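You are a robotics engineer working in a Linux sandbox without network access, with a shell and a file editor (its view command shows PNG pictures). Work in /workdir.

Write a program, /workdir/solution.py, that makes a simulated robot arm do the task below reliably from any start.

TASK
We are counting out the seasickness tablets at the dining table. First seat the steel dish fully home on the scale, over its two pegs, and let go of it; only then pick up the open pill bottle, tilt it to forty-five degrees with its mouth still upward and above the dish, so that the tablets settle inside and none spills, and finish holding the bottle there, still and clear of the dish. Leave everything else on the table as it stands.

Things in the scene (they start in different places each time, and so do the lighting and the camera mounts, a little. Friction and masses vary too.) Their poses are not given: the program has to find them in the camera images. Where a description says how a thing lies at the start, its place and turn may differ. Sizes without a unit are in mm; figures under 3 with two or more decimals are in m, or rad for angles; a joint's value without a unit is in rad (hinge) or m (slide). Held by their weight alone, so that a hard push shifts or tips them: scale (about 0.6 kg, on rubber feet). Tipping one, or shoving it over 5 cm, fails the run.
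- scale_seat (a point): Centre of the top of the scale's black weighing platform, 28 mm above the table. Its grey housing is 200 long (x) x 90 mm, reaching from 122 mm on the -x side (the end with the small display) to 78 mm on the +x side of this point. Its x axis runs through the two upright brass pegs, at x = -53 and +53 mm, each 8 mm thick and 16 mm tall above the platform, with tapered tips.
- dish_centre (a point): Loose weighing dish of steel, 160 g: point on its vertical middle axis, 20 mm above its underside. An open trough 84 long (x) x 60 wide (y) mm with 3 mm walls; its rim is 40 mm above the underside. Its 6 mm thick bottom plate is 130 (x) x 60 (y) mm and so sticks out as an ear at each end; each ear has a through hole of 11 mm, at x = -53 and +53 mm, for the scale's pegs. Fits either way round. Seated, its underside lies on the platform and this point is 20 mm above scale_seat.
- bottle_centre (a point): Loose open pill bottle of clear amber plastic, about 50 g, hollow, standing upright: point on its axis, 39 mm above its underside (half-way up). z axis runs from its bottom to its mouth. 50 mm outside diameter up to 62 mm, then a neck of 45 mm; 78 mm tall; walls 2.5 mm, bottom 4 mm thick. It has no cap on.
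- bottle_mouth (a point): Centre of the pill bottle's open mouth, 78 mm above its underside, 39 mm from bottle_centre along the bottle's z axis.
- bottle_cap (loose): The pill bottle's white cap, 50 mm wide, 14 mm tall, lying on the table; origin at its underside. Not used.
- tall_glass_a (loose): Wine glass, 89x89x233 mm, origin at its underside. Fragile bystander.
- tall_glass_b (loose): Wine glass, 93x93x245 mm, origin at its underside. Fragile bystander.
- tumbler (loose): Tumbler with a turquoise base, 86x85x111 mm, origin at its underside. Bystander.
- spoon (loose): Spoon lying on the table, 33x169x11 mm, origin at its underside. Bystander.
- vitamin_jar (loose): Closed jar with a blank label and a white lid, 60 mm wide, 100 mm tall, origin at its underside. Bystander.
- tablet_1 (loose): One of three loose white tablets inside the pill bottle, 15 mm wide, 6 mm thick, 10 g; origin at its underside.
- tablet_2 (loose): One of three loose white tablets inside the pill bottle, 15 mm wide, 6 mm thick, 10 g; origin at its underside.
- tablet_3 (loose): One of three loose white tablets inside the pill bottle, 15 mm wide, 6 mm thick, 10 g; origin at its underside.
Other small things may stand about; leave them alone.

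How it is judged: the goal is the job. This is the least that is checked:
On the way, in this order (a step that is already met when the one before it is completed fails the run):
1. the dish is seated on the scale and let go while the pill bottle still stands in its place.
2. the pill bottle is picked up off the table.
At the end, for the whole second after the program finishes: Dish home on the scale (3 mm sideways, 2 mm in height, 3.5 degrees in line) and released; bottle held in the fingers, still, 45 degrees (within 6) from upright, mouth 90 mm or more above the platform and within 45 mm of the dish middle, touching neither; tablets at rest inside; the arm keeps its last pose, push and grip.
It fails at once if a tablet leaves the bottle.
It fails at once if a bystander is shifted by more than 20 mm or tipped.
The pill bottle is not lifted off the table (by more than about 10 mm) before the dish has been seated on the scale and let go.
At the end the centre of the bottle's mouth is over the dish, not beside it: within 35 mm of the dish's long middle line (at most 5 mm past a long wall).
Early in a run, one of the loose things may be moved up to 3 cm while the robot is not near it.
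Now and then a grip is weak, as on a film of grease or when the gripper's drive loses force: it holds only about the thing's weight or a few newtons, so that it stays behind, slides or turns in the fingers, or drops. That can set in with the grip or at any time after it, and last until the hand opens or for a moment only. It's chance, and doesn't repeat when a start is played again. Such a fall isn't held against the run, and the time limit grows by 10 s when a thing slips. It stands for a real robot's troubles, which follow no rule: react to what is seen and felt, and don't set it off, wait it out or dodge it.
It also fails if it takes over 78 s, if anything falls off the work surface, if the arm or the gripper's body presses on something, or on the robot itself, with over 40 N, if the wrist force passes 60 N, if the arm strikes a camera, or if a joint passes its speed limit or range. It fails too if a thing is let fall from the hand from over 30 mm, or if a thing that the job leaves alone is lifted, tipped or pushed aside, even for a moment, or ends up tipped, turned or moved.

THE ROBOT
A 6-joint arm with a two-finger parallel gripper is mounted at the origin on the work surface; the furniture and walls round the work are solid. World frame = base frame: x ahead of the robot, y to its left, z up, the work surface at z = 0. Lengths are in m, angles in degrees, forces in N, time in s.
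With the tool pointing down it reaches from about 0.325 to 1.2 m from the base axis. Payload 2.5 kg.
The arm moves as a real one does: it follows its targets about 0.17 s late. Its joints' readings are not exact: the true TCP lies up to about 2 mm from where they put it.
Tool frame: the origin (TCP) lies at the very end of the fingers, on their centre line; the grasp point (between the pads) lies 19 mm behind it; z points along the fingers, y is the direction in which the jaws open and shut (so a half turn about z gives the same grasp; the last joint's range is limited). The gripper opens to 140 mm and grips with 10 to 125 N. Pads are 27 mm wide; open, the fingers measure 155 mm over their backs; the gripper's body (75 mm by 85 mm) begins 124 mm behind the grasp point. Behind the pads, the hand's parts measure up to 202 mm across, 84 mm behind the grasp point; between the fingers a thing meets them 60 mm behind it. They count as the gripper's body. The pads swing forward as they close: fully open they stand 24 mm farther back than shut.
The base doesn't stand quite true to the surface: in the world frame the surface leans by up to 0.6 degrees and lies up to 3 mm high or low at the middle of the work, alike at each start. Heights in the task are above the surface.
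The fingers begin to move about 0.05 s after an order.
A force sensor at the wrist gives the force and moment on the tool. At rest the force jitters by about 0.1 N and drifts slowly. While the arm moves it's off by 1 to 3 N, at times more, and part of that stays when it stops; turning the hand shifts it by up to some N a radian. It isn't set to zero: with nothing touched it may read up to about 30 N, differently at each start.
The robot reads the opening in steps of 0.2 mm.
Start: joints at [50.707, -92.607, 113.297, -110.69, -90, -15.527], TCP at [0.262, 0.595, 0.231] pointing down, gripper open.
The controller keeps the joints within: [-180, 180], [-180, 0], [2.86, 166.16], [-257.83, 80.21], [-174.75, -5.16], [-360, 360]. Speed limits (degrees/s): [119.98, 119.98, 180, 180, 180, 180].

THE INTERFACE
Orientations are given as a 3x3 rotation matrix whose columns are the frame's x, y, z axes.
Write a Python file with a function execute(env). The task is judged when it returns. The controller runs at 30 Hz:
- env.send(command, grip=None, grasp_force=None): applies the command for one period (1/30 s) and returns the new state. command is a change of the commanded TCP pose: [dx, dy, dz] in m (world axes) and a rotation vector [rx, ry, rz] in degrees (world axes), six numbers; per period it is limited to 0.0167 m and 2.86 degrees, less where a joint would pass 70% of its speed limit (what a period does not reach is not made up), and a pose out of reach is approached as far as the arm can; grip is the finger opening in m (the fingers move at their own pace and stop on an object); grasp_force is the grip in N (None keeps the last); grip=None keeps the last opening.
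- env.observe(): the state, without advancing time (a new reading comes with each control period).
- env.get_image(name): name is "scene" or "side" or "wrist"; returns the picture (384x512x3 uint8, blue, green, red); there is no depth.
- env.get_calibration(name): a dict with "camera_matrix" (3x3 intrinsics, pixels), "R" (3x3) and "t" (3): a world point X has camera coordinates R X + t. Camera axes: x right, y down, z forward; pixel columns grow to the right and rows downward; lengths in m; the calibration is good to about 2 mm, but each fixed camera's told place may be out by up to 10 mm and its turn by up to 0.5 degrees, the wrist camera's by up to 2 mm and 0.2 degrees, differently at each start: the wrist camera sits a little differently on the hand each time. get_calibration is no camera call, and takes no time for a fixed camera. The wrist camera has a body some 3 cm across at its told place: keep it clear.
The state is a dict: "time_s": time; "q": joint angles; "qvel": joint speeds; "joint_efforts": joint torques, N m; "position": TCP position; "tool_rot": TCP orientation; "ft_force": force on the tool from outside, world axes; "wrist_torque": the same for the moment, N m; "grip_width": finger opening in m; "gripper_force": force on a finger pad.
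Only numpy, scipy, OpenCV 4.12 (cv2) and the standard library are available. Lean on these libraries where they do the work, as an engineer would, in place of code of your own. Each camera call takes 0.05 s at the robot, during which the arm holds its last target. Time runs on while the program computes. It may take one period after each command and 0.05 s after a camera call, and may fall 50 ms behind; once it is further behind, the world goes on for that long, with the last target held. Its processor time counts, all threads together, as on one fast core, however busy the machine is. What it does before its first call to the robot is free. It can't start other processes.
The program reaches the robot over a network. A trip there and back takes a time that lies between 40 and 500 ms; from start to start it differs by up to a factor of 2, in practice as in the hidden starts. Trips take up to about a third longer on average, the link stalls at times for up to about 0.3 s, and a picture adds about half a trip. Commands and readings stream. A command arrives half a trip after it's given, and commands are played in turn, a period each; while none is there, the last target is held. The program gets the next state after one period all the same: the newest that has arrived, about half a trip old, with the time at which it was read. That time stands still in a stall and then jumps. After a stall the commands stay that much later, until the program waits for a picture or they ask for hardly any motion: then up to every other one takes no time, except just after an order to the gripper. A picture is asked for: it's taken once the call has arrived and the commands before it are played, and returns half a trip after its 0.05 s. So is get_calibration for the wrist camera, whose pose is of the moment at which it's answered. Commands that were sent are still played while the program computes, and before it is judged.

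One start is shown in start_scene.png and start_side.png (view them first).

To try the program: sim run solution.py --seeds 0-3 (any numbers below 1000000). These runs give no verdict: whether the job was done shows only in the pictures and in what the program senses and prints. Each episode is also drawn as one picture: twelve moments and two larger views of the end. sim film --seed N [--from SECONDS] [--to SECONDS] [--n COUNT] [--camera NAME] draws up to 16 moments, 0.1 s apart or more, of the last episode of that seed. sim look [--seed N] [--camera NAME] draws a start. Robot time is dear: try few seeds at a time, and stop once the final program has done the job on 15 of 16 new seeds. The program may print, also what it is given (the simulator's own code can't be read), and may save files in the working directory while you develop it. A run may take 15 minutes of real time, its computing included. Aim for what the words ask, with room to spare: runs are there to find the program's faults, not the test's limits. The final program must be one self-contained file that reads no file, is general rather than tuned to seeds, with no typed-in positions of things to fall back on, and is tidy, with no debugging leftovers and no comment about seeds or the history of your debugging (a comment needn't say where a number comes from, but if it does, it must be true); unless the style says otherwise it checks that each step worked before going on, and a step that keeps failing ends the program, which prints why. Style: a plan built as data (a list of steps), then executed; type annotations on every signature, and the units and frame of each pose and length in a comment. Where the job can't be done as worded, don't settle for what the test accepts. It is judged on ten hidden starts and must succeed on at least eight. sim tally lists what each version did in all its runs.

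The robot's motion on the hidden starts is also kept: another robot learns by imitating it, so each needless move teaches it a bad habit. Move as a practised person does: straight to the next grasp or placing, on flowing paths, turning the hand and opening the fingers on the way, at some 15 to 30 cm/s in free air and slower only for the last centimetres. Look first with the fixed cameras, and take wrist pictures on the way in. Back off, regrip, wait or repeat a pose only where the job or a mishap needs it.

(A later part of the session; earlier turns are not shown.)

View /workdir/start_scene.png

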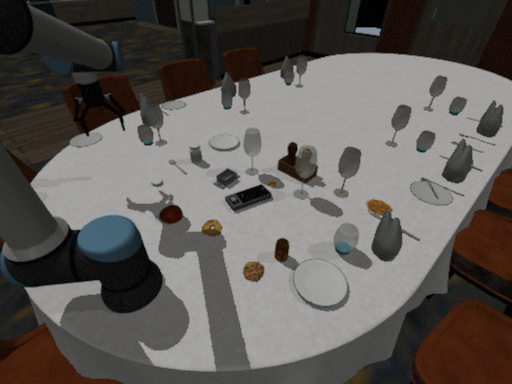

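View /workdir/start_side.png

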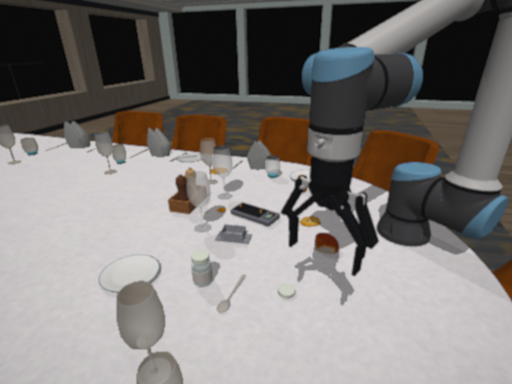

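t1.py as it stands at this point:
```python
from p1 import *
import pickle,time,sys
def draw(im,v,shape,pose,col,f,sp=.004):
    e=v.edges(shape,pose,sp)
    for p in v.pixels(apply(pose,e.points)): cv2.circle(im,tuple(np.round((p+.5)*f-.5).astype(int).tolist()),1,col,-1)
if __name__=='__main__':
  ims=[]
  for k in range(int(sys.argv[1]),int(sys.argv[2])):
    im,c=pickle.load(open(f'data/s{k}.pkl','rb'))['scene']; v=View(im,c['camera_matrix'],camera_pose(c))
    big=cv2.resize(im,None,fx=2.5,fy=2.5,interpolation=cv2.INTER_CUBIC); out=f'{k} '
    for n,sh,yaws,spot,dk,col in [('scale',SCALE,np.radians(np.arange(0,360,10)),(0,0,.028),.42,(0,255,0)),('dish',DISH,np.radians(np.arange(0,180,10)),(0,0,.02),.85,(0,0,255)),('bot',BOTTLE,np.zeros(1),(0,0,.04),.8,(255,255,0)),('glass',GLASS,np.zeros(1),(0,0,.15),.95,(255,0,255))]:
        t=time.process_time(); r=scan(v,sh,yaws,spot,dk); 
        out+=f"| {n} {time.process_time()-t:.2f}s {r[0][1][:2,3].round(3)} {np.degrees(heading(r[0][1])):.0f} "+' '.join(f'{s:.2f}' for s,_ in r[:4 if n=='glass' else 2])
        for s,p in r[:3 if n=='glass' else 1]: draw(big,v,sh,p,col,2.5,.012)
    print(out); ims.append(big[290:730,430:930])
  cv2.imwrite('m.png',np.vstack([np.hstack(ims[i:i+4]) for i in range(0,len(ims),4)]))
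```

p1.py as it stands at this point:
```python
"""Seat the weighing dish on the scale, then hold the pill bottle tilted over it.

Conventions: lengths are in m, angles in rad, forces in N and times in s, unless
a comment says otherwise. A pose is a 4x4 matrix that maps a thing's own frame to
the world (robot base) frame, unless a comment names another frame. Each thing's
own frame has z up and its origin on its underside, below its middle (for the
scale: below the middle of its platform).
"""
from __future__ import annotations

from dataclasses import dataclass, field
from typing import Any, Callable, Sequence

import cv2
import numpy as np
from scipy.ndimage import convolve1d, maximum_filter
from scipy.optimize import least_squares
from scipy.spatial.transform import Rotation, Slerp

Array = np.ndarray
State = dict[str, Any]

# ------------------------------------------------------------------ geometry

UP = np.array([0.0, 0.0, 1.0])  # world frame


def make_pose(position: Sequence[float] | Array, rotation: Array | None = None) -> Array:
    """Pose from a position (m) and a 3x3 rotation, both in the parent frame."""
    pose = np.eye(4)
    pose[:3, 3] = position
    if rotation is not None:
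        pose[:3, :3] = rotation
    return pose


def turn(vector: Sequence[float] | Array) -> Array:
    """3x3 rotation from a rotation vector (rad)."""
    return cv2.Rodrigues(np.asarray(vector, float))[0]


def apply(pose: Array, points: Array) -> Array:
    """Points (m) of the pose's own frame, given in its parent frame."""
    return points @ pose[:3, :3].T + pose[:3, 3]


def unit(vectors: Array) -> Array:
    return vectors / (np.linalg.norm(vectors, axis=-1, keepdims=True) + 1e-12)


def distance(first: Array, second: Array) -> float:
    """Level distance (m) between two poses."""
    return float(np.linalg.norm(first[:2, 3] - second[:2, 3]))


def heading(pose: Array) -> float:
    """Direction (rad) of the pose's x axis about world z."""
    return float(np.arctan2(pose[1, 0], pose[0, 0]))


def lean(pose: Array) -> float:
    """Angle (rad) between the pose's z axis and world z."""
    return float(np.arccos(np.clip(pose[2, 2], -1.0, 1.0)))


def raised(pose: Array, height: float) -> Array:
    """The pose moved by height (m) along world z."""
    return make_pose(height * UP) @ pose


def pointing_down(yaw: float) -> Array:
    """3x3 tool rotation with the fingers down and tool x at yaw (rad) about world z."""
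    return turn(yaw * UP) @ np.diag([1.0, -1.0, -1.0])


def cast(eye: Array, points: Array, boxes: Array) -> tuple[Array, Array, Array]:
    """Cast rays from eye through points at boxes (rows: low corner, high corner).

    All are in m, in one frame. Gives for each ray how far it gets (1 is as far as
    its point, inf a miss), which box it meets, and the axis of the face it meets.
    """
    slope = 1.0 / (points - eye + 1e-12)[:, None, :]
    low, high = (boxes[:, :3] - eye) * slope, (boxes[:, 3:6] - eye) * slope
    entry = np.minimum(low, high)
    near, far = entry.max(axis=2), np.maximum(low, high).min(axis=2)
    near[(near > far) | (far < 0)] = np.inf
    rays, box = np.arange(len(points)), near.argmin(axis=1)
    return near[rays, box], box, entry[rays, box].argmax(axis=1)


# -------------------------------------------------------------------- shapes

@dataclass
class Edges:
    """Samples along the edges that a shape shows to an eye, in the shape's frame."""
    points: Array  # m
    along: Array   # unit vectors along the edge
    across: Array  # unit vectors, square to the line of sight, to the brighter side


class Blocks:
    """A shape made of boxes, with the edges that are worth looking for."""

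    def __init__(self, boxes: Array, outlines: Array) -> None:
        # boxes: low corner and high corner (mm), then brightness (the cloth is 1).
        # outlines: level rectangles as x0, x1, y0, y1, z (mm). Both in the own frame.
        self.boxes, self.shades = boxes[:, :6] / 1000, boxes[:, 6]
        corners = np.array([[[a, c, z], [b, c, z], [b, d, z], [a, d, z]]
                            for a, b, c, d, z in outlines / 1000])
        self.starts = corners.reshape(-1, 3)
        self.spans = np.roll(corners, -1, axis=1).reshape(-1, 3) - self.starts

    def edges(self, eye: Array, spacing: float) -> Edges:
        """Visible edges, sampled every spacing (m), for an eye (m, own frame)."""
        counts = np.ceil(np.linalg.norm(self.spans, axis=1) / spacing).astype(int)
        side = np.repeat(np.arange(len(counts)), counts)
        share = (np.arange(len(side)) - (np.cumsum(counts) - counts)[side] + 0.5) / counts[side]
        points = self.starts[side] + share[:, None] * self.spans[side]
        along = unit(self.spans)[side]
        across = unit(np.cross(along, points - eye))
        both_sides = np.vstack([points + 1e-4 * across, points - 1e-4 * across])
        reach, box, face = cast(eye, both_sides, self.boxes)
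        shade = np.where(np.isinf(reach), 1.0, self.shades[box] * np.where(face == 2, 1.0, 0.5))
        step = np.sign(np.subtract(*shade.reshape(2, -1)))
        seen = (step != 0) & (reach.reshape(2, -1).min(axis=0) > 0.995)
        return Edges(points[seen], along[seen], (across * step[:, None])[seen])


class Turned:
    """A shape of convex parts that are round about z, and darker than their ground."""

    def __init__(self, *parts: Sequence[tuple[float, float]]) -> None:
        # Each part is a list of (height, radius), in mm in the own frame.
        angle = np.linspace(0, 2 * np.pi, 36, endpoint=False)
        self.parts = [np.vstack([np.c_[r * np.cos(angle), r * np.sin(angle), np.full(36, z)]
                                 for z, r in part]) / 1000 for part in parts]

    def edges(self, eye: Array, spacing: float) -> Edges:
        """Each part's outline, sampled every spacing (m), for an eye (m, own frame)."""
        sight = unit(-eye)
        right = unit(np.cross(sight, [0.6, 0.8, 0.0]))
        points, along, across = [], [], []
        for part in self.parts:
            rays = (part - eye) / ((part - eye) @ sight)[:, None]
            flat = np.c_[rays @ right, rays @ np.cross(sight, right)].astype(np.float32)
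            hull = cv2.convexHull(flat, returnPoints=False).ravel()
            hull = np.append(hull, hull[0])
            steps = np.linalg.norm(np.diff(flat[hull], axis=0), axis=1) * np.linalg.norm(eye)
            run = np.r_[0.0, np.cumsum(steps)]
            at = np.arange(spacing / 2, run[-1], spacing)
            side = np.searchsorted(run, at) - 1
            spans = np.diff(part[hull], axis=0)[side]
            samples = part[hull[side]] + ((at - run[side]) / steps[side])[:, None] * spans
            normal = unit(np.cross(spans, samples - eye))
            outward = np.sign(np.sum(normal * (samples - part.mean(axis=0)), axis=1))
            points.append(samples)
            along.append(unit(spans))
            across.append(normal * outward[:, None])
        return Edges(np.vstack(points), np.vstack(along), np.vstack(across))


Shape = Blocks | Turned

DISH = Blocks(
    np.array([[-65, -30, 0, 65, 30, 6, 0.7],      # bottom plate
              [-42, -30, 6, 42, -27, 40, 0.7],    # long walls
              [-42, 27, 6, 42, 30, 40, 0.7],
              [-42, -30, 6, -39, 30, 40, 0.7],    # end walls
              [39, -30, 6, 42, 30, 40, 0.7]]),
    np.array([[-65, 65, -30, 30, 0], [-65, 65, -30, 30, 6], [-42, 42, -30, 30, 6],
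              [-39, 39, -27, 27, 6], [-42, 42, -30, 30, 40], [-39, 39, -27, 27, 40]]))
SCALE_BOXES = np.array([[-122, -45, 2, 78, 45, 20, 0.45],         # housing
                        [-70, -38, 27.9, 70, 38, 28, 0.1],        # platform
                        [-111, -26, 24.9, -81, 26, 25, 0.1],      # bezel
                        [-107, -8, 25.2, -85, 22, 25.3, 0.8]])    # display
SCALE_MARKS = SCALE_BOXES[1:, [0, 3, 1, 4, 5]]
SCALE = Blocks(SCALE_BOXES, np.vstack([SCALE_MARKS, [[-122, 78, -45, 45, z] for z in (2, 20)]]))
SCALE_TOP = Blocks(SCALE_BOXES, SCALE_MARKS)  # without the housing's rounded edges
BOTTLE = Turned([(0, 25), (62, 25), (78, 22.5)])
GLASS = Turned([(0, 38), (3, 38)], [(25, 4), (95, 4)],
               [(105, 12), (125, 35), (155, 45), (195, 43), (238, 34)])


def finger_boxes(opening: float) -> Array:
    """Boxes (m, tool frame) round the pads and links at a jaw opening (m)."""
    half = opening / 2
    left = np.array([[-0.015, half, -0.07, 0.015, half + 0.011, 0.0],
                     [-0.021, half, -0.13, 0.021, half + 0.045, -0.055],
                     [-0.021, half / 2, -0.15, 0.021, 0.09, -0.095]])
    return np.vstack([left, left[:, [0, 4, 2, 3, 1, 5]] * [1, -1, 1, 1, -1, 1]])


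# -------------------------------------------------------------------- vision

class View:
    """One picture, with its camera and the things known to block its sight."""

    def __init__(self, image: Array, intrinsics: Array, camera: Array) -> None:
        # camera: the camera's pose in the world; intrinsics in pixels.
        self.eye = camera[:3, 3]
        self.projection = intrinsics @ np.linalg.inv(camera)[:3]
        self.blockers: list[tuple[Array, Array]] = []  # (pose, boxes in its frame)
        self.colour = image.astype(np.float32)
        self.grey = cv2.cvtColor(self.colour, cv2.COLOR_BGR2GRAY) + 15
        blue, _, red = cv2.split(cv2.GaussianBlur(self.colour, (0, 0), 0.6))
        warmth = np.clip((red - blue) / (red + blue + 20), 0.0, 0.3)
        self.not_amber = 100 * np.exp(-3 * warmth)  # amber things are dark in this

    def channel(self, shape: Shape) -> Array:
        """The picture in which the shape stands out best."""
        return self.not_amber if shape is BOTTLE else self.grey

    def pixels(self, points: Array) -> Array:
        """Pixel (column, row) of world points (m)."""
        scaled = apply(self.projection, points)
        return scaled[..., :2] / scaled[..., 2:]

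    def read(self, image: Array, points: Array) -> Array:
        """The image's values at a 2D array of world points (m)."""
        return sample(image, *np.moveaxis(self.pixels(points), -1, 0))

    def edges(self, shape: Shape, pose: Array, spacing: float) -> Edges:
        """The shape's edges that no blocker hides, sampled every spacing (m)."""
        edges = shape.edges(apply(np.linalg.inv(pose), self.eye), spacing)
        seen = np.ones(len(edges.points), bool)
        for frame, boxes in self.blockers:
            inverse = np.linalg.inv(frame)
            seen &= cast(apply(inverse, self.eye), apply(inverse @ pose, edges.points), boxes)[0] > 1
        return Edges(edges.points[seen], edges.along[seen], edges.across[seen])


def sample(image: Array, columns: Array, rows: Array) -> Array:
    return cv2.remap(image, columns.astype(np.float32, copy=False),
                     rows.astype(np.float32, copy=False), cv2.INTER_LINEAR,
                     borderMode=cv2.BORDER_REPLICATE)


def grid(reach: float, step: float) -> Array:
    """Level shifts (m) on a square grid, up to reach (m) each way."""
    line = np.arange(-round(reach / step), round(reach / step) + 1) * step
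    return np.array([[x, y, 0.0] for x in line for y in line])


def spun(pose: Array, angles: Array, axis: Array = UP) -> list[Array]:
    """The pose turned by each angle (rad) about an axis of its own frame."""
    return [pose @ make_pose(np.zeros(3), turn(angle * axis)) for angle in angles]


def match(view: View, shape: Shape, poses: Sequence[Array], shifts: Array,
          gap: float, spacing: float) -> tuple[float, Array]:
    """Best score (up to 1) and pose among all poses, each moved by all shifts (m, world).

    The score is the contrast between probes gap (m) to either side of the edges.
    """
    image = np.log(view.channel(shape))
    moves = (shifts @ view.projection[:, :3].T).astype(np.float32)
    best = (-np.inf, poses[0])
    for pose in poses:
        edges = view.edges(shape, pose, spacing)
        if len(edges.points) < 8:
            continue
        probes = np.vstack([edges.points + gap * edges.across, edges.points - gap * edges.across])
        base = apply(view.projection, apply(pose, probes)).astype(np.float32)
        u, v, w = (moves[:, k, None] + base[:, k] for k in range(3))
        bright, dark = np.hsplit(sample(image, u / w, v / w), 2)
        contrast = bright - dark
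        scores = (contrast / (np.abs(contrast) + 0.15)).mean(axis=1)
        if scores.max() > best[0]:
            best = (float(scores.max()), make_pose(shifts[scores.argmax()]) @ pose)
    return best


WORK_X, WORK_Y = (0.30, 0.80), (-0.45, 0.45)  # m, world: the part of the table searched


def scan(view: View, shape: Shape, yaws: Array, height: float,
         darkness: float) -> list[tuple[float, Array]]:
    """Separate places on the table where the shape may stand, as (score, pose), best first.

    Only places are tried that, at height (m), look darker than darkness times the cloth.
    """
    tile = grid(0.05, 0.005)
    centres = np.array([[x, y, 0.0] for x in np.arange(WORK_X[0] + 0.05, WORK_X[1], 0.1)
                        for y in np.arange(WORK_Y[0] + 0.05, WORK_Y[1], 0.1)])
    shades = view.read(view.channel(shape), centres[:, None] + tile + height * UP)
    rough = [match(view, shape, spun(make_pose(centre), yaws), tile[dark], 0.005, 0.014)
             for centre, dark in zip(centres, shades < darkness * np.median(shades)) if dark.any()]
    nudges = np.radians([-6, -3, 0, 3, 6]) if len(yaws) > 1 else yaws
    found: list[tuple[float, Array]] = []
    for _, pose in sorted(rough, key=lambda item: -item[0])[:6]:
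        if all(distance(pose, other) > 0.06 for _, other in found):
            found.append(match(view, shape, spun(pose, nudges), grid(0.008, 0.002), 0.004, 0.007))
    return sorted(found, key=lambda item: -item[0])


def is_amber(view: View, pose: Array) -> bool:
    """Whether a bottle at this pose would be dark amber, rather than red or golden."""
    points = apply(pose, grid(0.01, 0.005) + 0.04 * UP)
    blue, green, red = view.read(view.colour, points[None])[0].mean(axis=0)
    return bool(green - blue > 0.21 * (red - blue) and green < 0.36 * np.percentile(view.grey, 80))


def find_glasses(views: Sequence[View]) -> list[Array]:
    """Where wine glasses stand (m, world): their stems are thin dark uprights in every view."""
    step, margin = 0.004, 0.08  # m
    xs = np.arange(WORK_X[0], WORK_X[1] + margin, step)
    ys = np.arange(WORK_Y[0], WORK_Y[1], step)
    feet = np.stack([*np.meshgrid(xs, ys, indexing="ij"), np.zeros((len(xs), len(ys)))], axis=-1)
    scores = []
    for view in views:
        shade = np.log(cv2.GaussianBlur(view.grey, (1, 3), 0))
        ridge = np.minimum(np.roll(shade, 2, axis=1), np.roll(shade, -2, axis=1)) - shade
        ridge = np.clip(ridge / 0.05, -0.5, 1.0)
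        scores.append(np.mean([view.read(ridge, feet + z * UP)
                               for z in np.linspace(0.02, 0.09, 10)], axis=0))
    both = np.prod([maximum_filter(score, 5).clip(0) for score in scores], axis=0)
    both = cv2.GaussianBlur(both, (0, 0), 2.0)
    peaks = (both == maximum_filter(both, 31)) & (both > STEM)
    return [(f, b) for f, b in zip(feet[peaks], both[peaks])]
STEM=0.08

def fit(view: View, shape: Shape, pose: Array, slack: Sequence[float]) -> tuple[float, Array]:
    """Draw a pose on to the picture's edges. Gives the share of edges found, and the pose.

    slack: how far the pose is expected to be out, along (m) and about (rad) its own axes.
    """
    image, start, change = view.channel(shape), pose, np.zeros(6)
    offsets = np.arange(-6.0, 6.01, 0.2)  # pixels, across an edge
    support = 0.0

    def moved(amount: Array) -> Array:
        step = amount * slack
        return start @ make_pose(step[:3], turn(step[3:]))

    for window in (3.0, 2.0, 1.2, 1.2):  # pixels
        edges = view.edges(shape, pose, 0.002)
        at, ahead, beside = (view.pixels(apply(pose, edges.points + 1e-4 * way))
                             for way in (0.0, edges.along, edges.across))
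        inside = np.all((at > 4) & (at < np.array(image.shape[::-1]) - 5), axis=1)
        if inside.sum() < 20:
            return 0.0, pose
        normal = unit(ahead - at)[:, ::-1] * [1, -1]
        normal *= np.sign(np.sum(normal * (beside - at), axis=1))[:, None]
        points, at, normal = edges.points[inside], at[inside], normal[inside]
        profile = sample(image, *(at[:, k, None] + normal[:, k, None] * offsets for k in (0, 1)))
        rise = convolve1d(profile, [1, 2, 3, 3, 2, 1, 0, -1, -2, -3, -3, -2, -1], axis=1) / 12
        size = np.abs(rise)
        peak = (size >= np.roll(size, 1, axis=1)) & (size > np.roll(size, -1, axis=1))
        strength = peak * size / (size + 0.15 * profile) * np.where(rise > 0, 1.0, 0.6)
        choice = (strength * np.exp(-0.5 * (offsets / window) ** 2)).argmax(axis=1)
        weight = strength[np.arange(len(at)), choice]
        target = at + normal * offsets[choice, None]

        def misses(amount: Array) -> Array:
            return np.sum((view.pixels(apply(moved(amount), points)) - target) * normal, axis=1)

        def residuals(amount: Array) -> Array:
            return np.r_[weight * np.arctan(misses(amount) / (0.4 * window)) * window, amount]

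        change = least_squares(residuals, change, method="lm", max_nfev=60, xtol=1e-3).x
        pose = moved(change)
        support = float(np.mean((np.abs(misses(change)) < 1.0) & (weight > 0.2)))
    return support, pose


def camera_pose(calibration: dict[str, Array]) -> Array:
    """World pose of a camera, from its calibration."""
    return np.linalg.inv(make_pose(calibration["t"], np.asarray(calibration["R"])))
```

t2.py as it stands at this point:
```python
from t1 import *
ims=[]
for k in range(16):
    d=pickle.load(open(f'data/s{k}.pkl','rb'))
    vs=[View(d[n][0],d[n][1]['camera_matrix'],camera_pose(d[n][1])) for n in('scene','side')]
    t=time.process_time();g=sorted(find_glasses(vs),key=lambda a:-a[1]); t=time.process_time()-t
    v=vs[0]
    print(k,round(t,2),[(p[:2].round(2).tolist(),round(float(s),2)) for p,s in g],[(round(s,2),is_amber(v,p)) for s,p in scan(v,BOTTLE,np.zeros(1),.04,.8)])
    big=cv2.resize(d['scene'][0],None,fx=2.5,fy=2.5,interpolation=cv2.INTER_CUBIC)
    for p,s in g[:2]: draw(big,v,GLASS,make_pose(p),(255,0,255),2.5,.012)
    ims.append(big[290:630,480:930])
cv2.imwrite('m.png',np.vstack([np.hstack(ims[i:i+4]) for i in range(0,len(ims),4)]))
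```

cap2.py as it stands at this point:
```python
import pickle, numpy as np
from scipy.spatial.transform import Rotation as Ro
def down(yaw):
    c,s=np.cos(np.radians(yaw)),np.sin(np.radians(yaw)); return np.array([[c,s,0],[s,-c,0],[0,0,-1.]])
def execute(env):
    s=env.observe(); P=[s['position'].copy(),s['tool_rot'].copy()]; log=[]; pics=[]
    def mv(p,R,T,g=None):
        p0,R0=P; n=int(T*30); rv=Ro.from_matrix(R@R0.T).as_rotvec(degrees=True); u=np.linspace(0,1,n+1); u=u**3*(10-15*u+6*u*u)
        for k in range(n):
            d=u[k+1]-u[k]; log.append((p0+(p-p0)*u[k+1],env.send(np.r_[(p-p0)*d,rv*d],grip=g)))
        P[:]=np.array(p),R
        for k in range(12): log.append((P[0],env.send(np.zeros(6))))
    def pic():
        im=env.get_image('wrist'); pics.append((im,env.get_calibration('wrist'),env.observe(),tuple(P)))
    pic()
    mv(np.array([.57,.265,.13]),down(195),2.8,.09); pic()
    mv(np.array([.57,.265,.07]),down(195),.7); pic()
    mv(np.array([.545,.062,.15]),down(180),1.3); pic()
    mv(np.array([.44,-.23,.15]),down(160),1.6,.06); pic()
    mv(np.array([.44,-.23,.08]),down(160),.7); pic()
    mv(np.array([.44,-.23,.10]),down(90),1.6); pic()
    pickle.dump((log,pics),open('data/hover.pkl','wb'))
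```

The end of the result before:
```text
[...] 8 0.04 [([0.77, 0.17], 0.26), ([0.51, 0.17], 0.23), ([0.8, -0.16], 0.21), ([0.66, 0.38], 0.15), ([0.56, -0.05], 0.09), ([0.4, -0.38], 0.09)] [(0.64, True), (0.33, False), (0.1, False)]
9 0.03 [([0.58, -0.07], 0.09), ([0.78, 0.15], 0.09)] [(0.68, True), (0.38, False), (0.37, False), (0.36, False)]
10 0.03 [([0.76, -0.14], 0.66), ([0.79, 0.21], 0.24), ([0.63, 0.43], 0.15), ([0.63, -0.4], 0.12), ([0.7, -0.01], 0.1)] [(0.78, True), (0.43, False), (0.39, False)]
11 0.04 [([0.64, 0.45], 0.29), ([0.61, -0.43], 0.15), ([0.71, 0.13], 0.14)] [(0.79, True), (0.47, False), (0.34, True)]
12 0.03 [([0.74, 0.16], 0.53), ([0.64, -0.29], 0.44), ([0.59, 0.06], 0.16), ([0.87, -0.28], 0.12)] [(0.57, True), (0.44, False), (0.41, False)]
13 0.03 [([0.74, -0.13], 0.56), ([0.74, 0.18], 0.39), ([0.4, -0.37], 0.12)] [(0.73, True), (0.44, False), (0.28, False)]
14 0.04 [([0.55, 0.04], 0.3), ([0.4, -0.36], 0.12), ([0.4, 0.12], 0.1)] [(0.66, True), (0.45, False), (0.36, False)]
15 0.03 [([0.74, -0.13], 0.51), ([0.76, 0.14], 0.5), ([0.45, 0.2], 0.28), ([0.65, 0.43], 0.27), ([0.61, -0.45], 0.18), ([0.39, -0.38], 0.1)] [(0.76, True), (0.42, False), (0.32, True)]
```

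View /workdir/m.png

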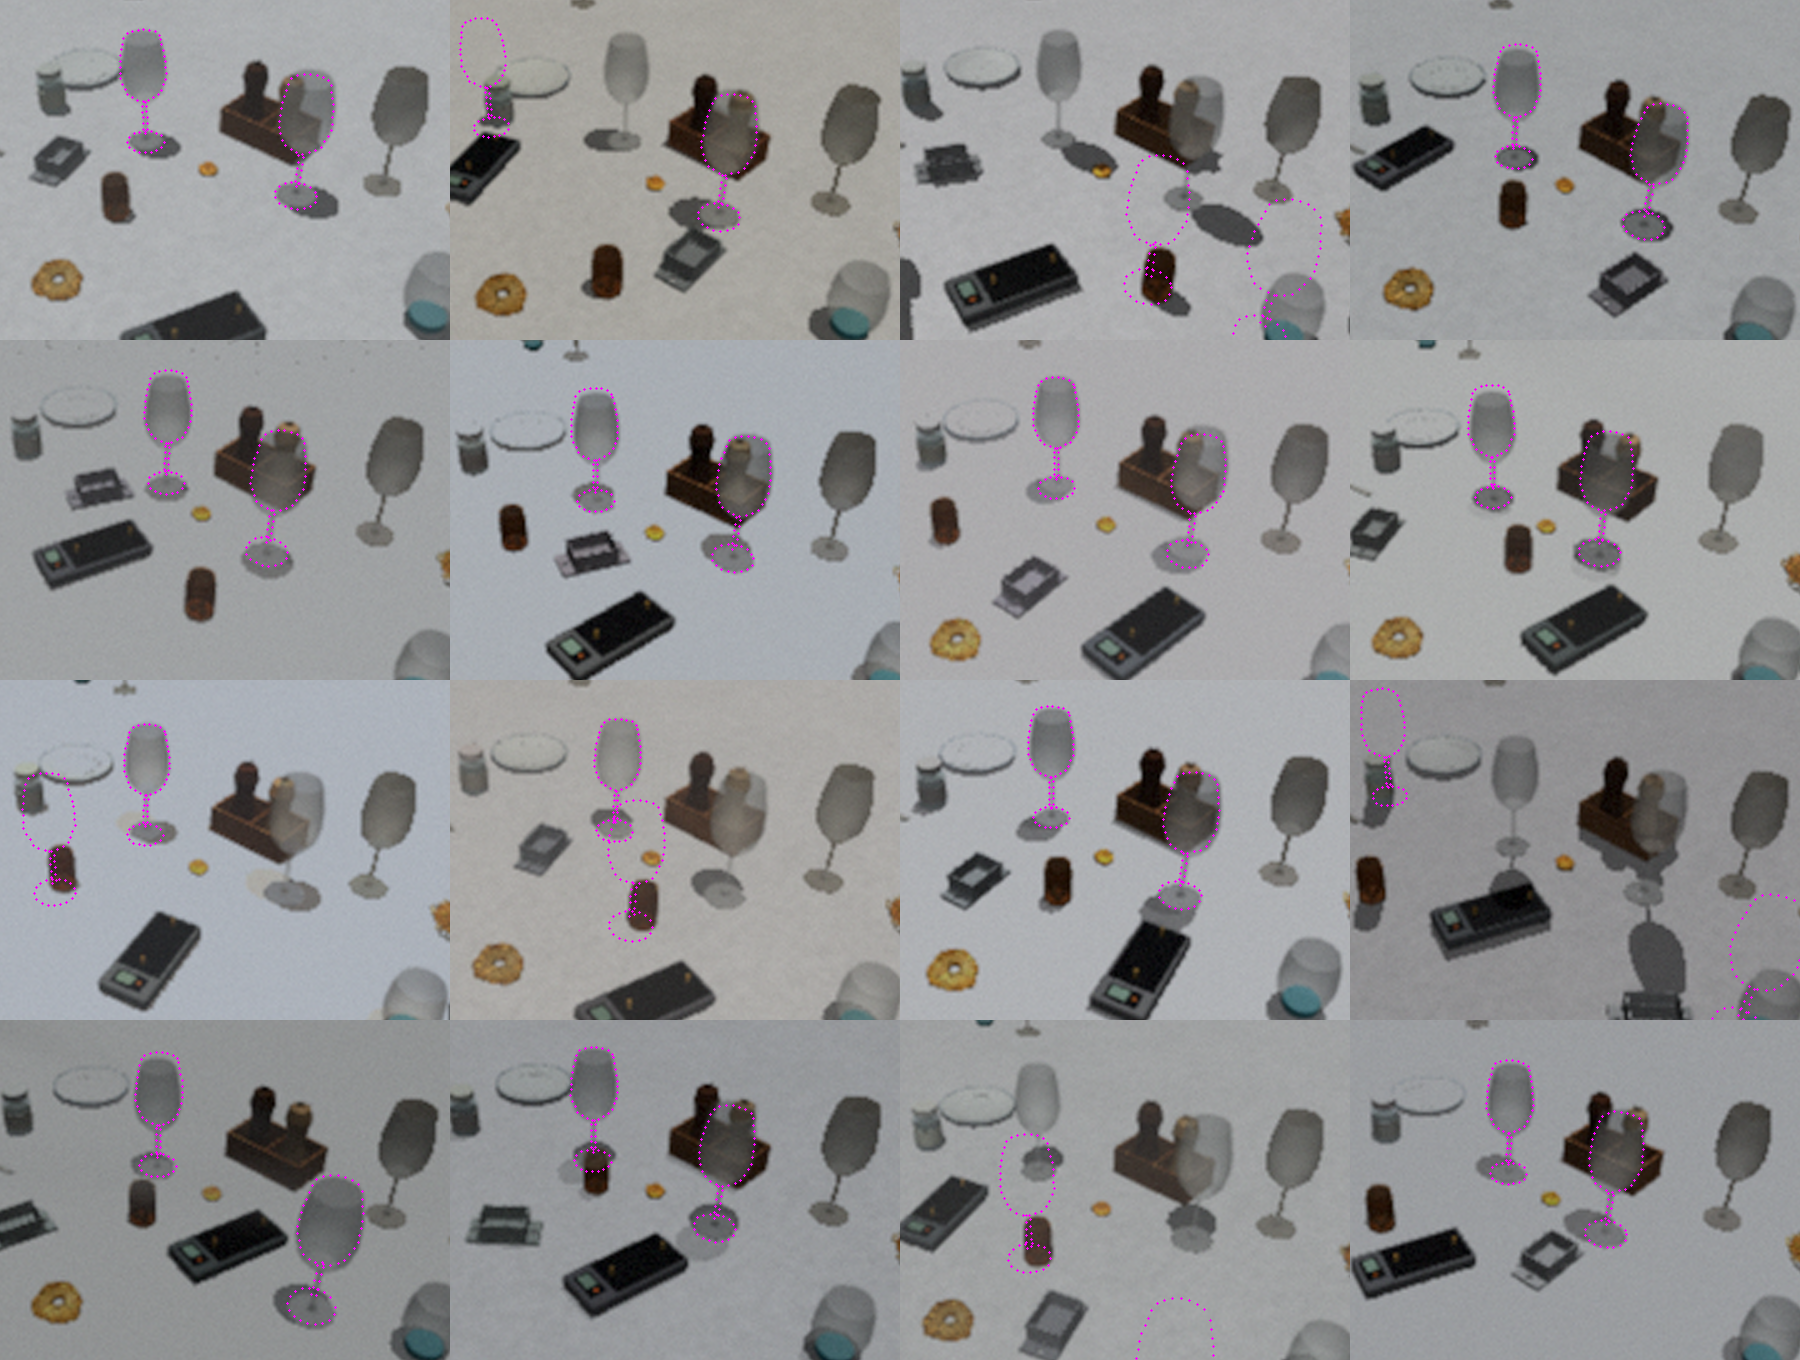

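```bash
cd /workdir; python3 - <<'E'
s=open('p1.py').read()
a=s.index('def find_glasses'); b=s.index('def fit(')
s=s[:a]+'''def glass_evidence(view: View, feet: Array) -> tuple[Array, Array]:
    """For a 2D array of places (m, world): how much each looks like a wine glass (a thin
    dark stem and a bowl's outline), and the share of its bowl that is not bare cloth."""
    cloth = np.percentile(view.read(view.grey, feet), 70)
    shade = np.log(cv2.GaussianBlur(view.grey, (1, 3), 0))
    beside = np.minimum(np.roll(shade, 2, axis=1), np.roll(shade, -2, axis=1))
    ridge = np.clip((beside - shade) / 0.03, -0.3, 1.0) * (beside > np.log(0.8 * cloth))
    stem = np.mean([view.read(ridge, feet + z * UP) for z in np.linspace(0.02, 0.09, 8)], axis=0)
    shade = np.log(cv2.GaussianBlur(view.grey, (3, 3), 0))
    step = np.abs(np.roll(shade, 1, axis=1) - np.roll(shade, -1, axis=1))
    edge = np.clip(step / 0.08, 0.0, 1.0)
    veiled = (view.grey < 0.96 * cloth).astype(np.float32)
    sideways = unit(np.cross(feet - view.eye, UP))
    rims = [(z * UP, side * radius * sideways) for z, radius in GLASS_BOWL for side in (-1, 1)]
    outline = np.mean([view.read(edge, feet + up + out) for up, out in rims], axis=0)
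    filled = np.mean([view.read(veiled, feet + up + 0.5 * out) for up, out in rims], axis=0)
    return stem + outline, filled


def find_glasses(views: Sequence[View]) -> list[Array]:
    """Where the two wine glasses stand (m, world)."""
    xs = np.arange(WORK_X[0], WORK_X[1] + 0.06, 0.004)
    ys = np.arange(WORK_Y[0], WORK_Y[1], 0.004)
    feet = np.stack([*np.meshgrid(xs, ys, indexing="ij"), np.zeros((len(xs), len(ys)))], axis=-1)
    evidence = [glass_evidence(view, feet) for view in views]
    # The maximum filter lets the cameras disagree by their mounting errors.
    score = sum(maximum_filter(likeness * filled, 5) for likeness, filled in evidence)
    score = cv2.GaussianBlur(score, (0, 0), 2.0)
    peaks = score == maximum_filter(score, 41)
    return [(f, b) for f, b in zip(feet[peaks], score[peaks])]


'''+s[b:]
s=s.replace("\n\n\ndef finger_boxes","\nGLASS_BOWL = [(0.125, 0.035), (0.145, 0.043), (0.165, 0.045), (0.185, 0.044), (0.205, 0.041), (0.225, 0.037)]  # (height, radius), m\n\n\ndef finger_boxes")
open('p1.py','w').write(s)
E
sed -i 's/for p,s in g\],/for p,s in g[:4]],/; s/,\[(round(s,2),is_amber.*$/)/' t2.py;OMP_NUM_THREADS=1 OPENBLAS_NUM_THREADS=1 python3 t2.py
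```

```text
0 0.09 [([0.74, 0.19], 3.18), ([0.8, -0.15], 2.89), ([0.3, -0.32], 1.07), ([0.64, -0.45], 0.99)]
1 0.09 [([0.76, -0.13], 3.32), ([0.82, 0.16], 3.01), ([0.4, 0.14], 1.22), ([0.6, -0.19], 1.03)]
2 0.09 [([0.78, 0.18], 2.93), ([0.8, -0.13], 2.27), ([0.32, -0.21], 1.28), ([0.86, -0.27], 1.15)]
3 0.09 [([0.74, 0.16], 3.38), ([0.76, -0.16], 3.19), ([0.41, 0.15], 1.19), ([0.45, -0.31], 0.95)]
4 0.09 [([0.74, -0.13], 3.39), ([0.77, 0.15], 3.24), ([0.36, -0.05], 1.1), ([0.5, -0.3], 1.05)]
5 0.09 [([0.76, 0.18], 3.26), ([0.79, -0.13], 2.92), ([0.36, -0.21], 1.32), ([0.63, -0.21], 1.01)]
6 0.09 [([0.79, 0.19], 3.38), ([0.8, -0.13], 3.01), ([0.41, -0.27], 1.27), ([0.39, -0.12], 1.08)]
7 0.09 [([0.75, 0.17], 3.37), ([0.75, -0.11], 3.09), ([0.43, -0.29], 1.12), ([0.42, 0.15], 0.83)]
8 0.09 [([0.78, 0.17], 3.07), ([0.8, -0.16], 2.57), ([0.65, -0.25], 1.27), ([0.36, -0.21], 1.25)]
9 0.09 [([0.76, -0.14], 3.02), ([0.78, 0.15], 2.78), ([0.64, -0.2], 1.24), ([0.38, -0.29], 0.86)]
10 0.09 [([0.76, -0.14], 3.39), ([0.79, 0.21], 3.25), ([0.42, -0.29], 1.43), ([0.53, -0.45], 0.95)]
11 0.09 [([0.72, 0.14], 2.41), ([0.81, -0.13], 1.9), ([0.66, -0.22], 1.53), ([0.37, -0.39], 1.39)]
12 0.09 [([0.74, 0.16], 3.4), ([0.64, -0.29], 2.68), ([0.73, -0.16], 1.04), ([0.33, 0.05], 0.97)]
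13 0.09 [([0.74, -0.13], 3.2), ([0.74, 0.19], 3.19), ([0.38, -0.21], 1.16), ([0.58, -0.22], 1.11)]
14 0.09 [([0.76, 0.22], 2.88), ([0.8, -0.15], 2.72), ([0.66, -0.21], 1.39), ([0.38, 0.09], 1.1)]
15 0.09 [([0.76, 0.14], 3.28), ([0.74, -0.13], 3.24), ([0.34, -0.09], 1.26), ([0.39, 0.39], 1.03)]
```

```bash
cd /workdir; python3 - <<'E'
s=open('p1.py').read()
s=s.replace("    return [(f, b) for f, b in zip(feet[peaks], score[peaks])]","    return list(feet[peaks][np.argsort(-score[peaks])[:2]])")
a=s.index("GLASS = Turned"); b=s.index("def finger_boxes")
s=s[:a]+'''GLASS_BOWL = [(0.125, 0.035), (0.145, 0.043), (0.165, 0.045),  # (height, radius), m
              (0.185, 0.044), (0.205, 0.041), (0.225, 0.037)]


'''+s[b:]
open('p1.py','w').write(s)
E
cat > t3.py <<'E'
from t1 import *
np.set_printoptions(precision=4,suppress=True,linewidth=150)
log,pics=pickle.load(open('data/hover.pkl','rb'))
ims=[]
P=lambda x,y,a:make_pose([x,y,0],turn(np.radians(a)*UP))
for i,sh,g in [(1,DISH,P(.59,.24,20)),(2,DISH,P(.573,.258,14)),(3,BOTTLE,P(.53,.08,0)),(4,SCALE_TOP,P(.44,-.25,-25)),(5,SCALE_TOP,P(.43,-.24,-23)),(6,SCALE_TOP,P(.43,-.24,-23))]:
    im,c,s,_=pics[i]; v=View(im,c['camera_matrix'],camera_pose(c)); T=make_pose(s['position'],s['tool_rot']); v.blockers.append((T,finger_boxes(s['grip_width'])))
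    t=time.process_time()
    sc,p=match(v,sh,spun(g,np.radians(np.arange(-24,25,3) if sh is not BOTTLE else [0])),grid(.05,.002),.0016,.008); t1=time.process_time()
    su,q=fit(v,sh,p,[.003,.003,.004,.005,.005,.05]); print(i,round(sc,2),p[:3,3],round(su,2),q[:3,3],np.degrees(heading(q)),np.degrees(lean(q)),t1-t,time.process_time()-t1)
    big=cv2.resize(im,None,fx=1.7,fy=1.7,interpolation=cv2.INTER_CUBIC); draw(big,v,sh,q,(0,255,0),1.7)
    uu,vv=np.meshgrid(np.arange(0,512,8),np.arange(0,384,8)); rays=np.c_[uu.ravel(),vv.ravel(),np.ones(uu.size)]@np.linalg.inv(c['camera_matrix']).T@c['R']+v.eye
    Ti=np.linalg.inv(T); h=np.isfinite(cast(apply(Ti,v.eye),apply(Ti,rays),v.blockers[0][1])[0])
    for a,b in zip(uu.ravel()[h],vv.ravel()[h]): cv2.circle(big,(int(a*1.7),int(b*1.7)),1,(0,0,255),-1)
    ims.append(big)
    if sh is SCALE_TOP:
        print('  eye',apply(np.linalg.inv(q),v.eye))
        for x0,x1,y0,y1,z in SCALE_MARKS/1000:
            o=np.arange(-.003,.00301,.00005); res=[]
            for ax,val,lo,hi in((0,x0,y0,y1),(0,x1,y0,y1),(1,y0,x0,min(x1,0)),(1,y1,x0,min(x1,0))):
                pts=np.zeros((30,len(o),3)); pts[...,2]=z; pts[...,ax]=val+o; pts[...,1-ax]=np.linspace(lo+.003,hi-.003,30)[:,None]
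                pr=v.read(v.grey,apply(q,pts)).mean(0); gr=np.abs(np.gradient(pr)); gr=np.clip(gr-.4*gr.max(),0,None); res.append(1000*(val+(gr*o).sum()/gr.sum()))
            print('   ',np.round(res,2))
        for x in(-.053,.053):
            u=v.pixels(apply(q,np.array([x,0,.0345]))); a,b=u.round().astype(int); w=(v.colour[b-14:b+15,a-14:a+15]@[-1,0,1]); w=np.clip((w-10)/25,0,1); yy,xx=np.mgrid[b-14:b+15,a-14:a+15]
            print('    peg px',np.array([(w*xx).sum(),(w*yy).sum()])/w.sum()-u)
cv2.imwrite('m.png',np.vstack([np.hstack(ims[i:i+2]) for i in(0,2,4)]))
E
OMP_NUM_THREADS=1 OPENBLAS_NUM_THREADS=1 python3 t3.py
```

View /workdir/m.png

```text
1 0.5 [0.57 0.25 0.  ] 0.9 [ 0.5704  0.2506 -0.0002] 15.890340414923648 0.34754527143142266 0.140112815 0.040217219000000026
2 0.54 [0.581 0.264 0.   ] 0.91 [ 0.5795  0.2638 -0.0002] 15.858390596457394 0.13465153174417824 0.16203349499999997 0.04387870299999996
3 0.77 [0.54 0.06 0.  ] 1.0 [ 0.5433  0.0607 -0.0087] 1.1501595892997267 0.6140135202730879 0.00881961099999995 0.016269720000000043
4 0.85 [ 0.43  -0.242  0.   ] 1.0 [ 0.4299 -0.2427 -0.002 ] -21.98978571707618 0.3472611636118885 0.11422560199999998 0.02162670600000005
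  eye [-0.0728  0.0074  0.3754]
    [-69.92  70.01 -37.83  37.92]
    [-111.02  -81.05  -26.18   26.11]
    [-107.39  -84.88   -8.25   22.17]
    peg px [-0.0588  0.0095]
    peg px [0.0018 0.7645]
5 0.81 [ 0.43  -0.244  0.   ] 1.0 [ 0.4296 -0.2425 -0.0021] -21.9818695833987 0.44447173262055856 0.12044956800000006 0.024159062999999925
  eye [-0.0723  0.008   0.3054]
    [-69.91  70.09 -37.78  37.9 ]
    [-111.05  -81.    -26.21   26.1 ]
    [-107.37  -84.93   -8.11   22.21]
    peg px [-0.0092  0.1023]
    peg px [0.1532 0.9895]
6 0.78 [ 0.428 -0.244  0.   ] 0.92 [ 0.4297 -0.2423  0.0094] -21.950014797717063 0.9978373053786577 0.12130377400000003 0.03191032599999999
  eye [-0.0244  0.0797  0.3156]
    [-69.97  69.54 -38.26  38.04]
    [-110.48  -81.13  -24.6    25.82]
    [-107.03  -85.1    -7.71   21.95]
    peg px [-0.4233 -1.581 ]
    peg px [-5.0865 -3.7464]
```

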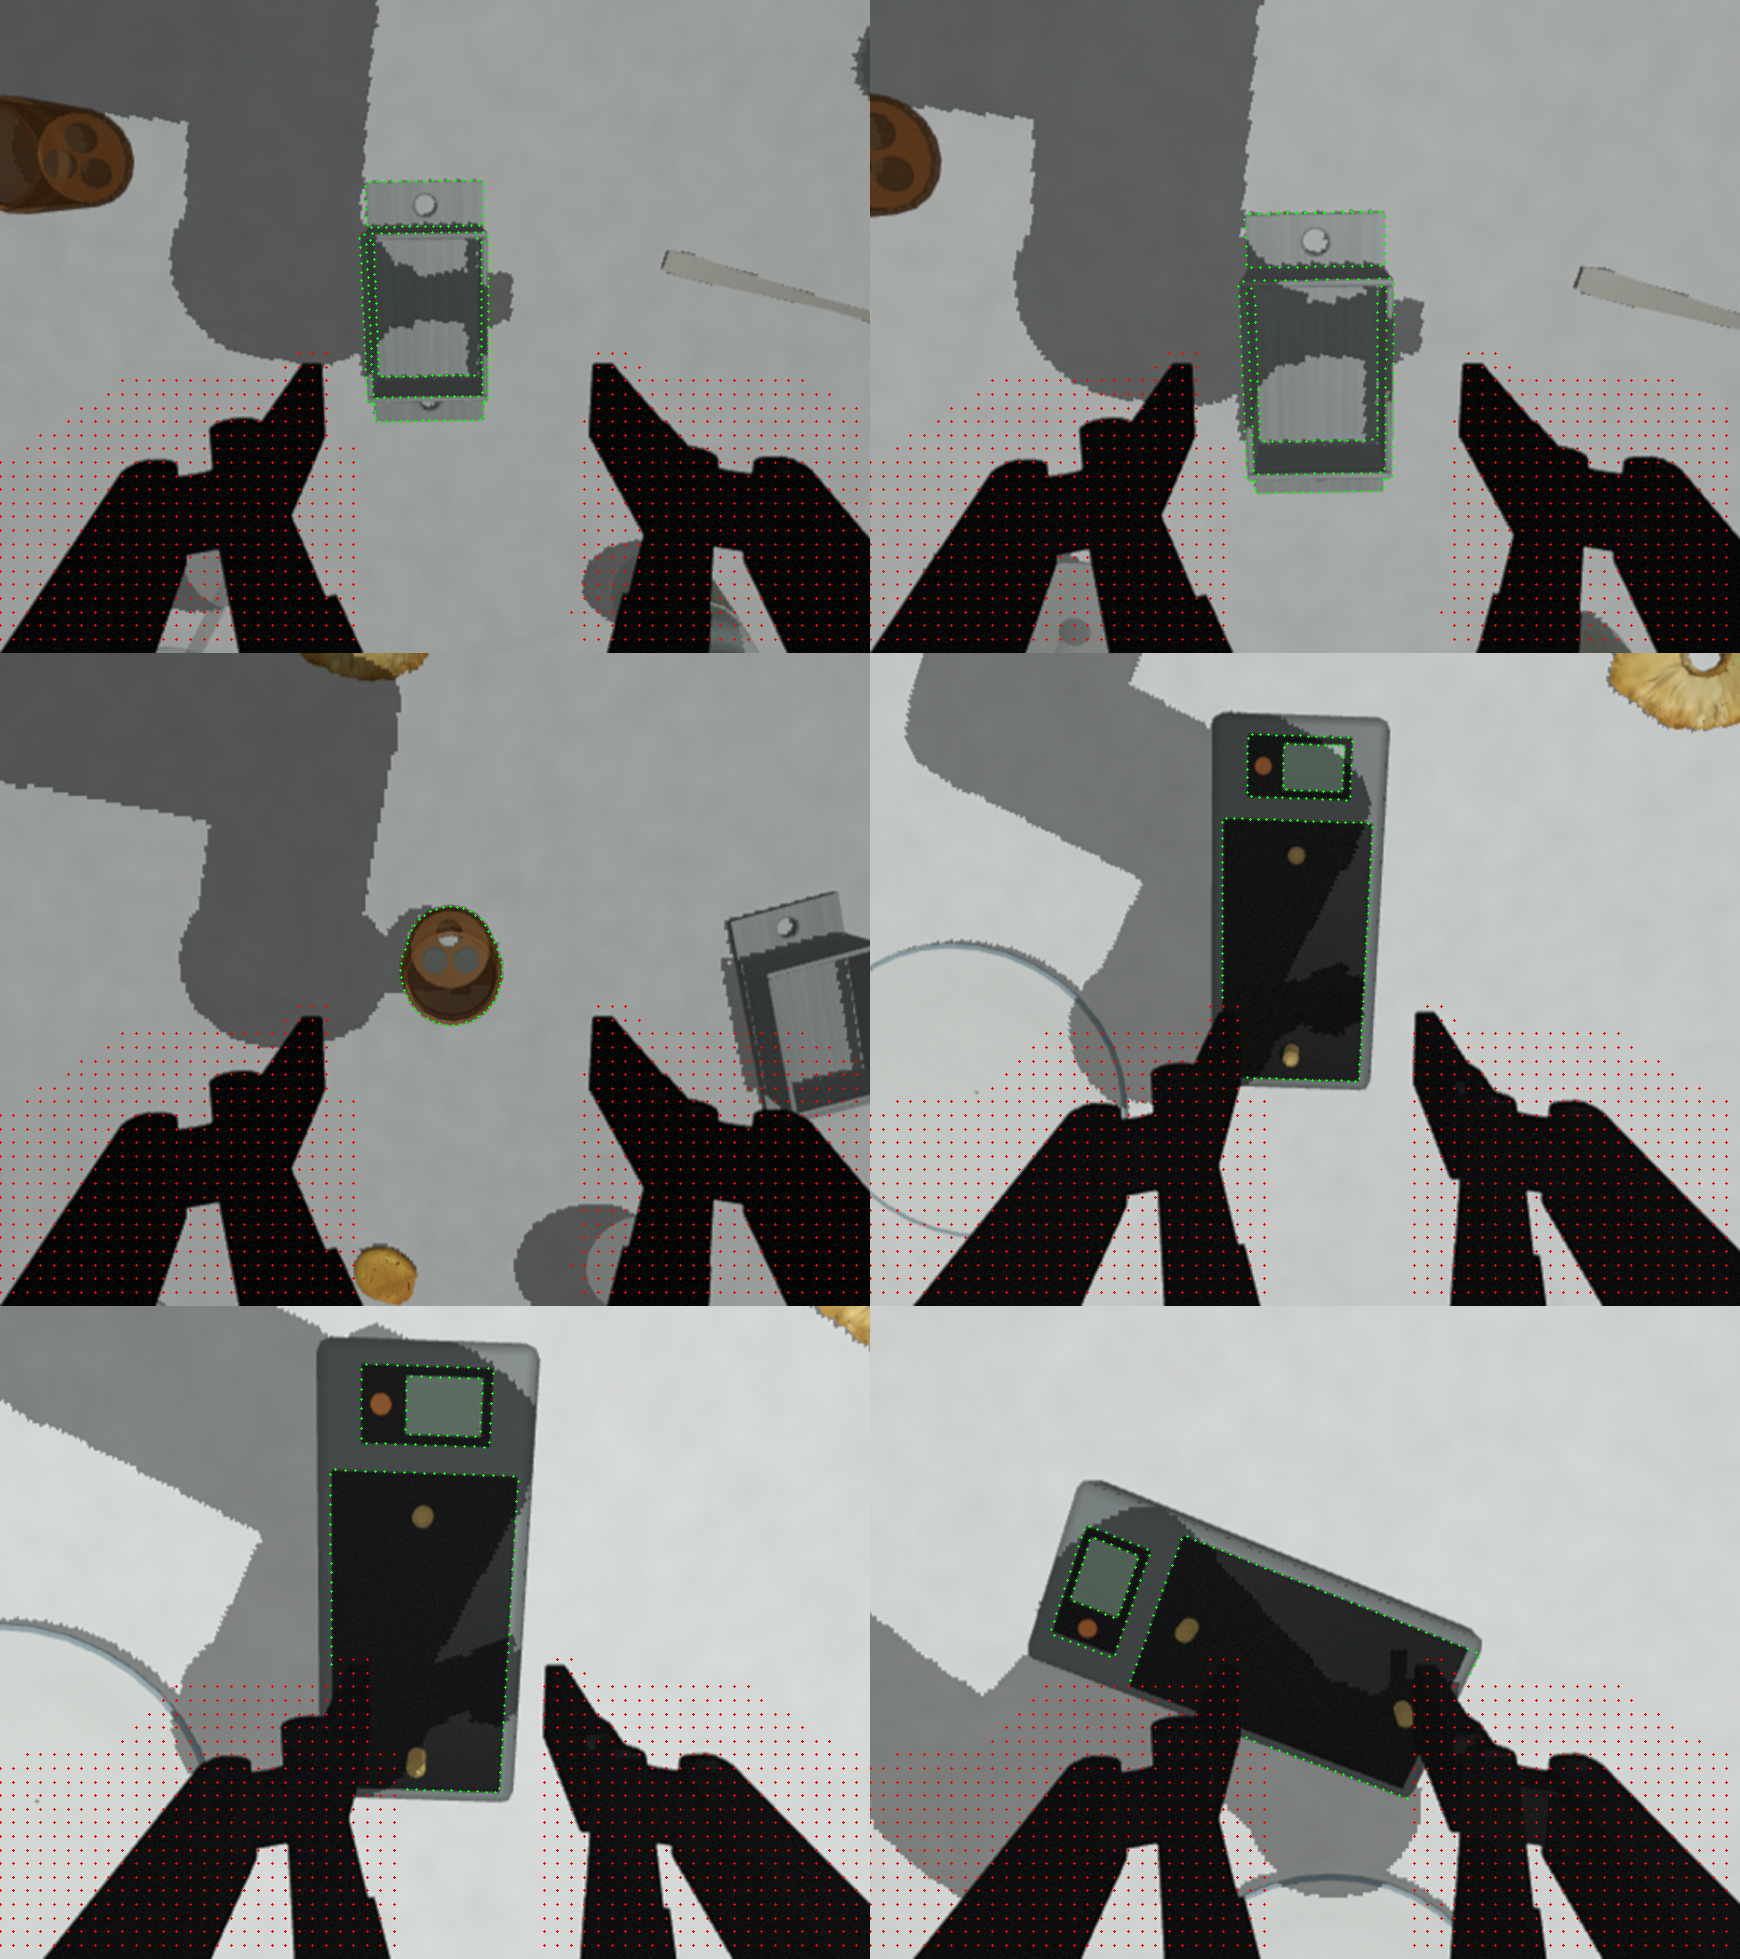

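```bash
cd /workdir; cat > t4.py <<'E'
from t1 import *
np.set_printoptions(precision=4,suppress=True,linewidth=150)
log,pics=pickle.load(open('data/hover.pkl','rb'))
P=lambda x,y,a:make_pose([x,y,0],turn(np.radians(a)*UP))
for i in (1,2,3):
    im,c,s,_=pics[i]; v=View(im,c['camera_matrix'],camera_pose(c))
    sc,p=match(v,DISH,spun(P(.573,.258,16),np.radians([0])),grid(.04,.002),.0016,.008)
    print(s['time_s'],fit(v,DISH,p,[.003,.003,.0004,.0005,.0005,.05])[1][:3,3],v.eye)
E
python3 t4.py; sim film --seed 0 --from 0.5 --to 6 --n 12 --camera scene
```

```text
3.6083 [ 0.5705  0.2508 -0.0002] [0.4987 0.2397 0.3538]
4.9083 [ 0.5797  0.2639 -0.0005] [0.4987 0.2397 0.2938]
6.825 [ 0.5791  0.2632 -0.0001] [0.4696 0.056  0.3738]
picture: /workdir/pics/part_0_0.png
```

View /workdir/pics/part_0_0.png

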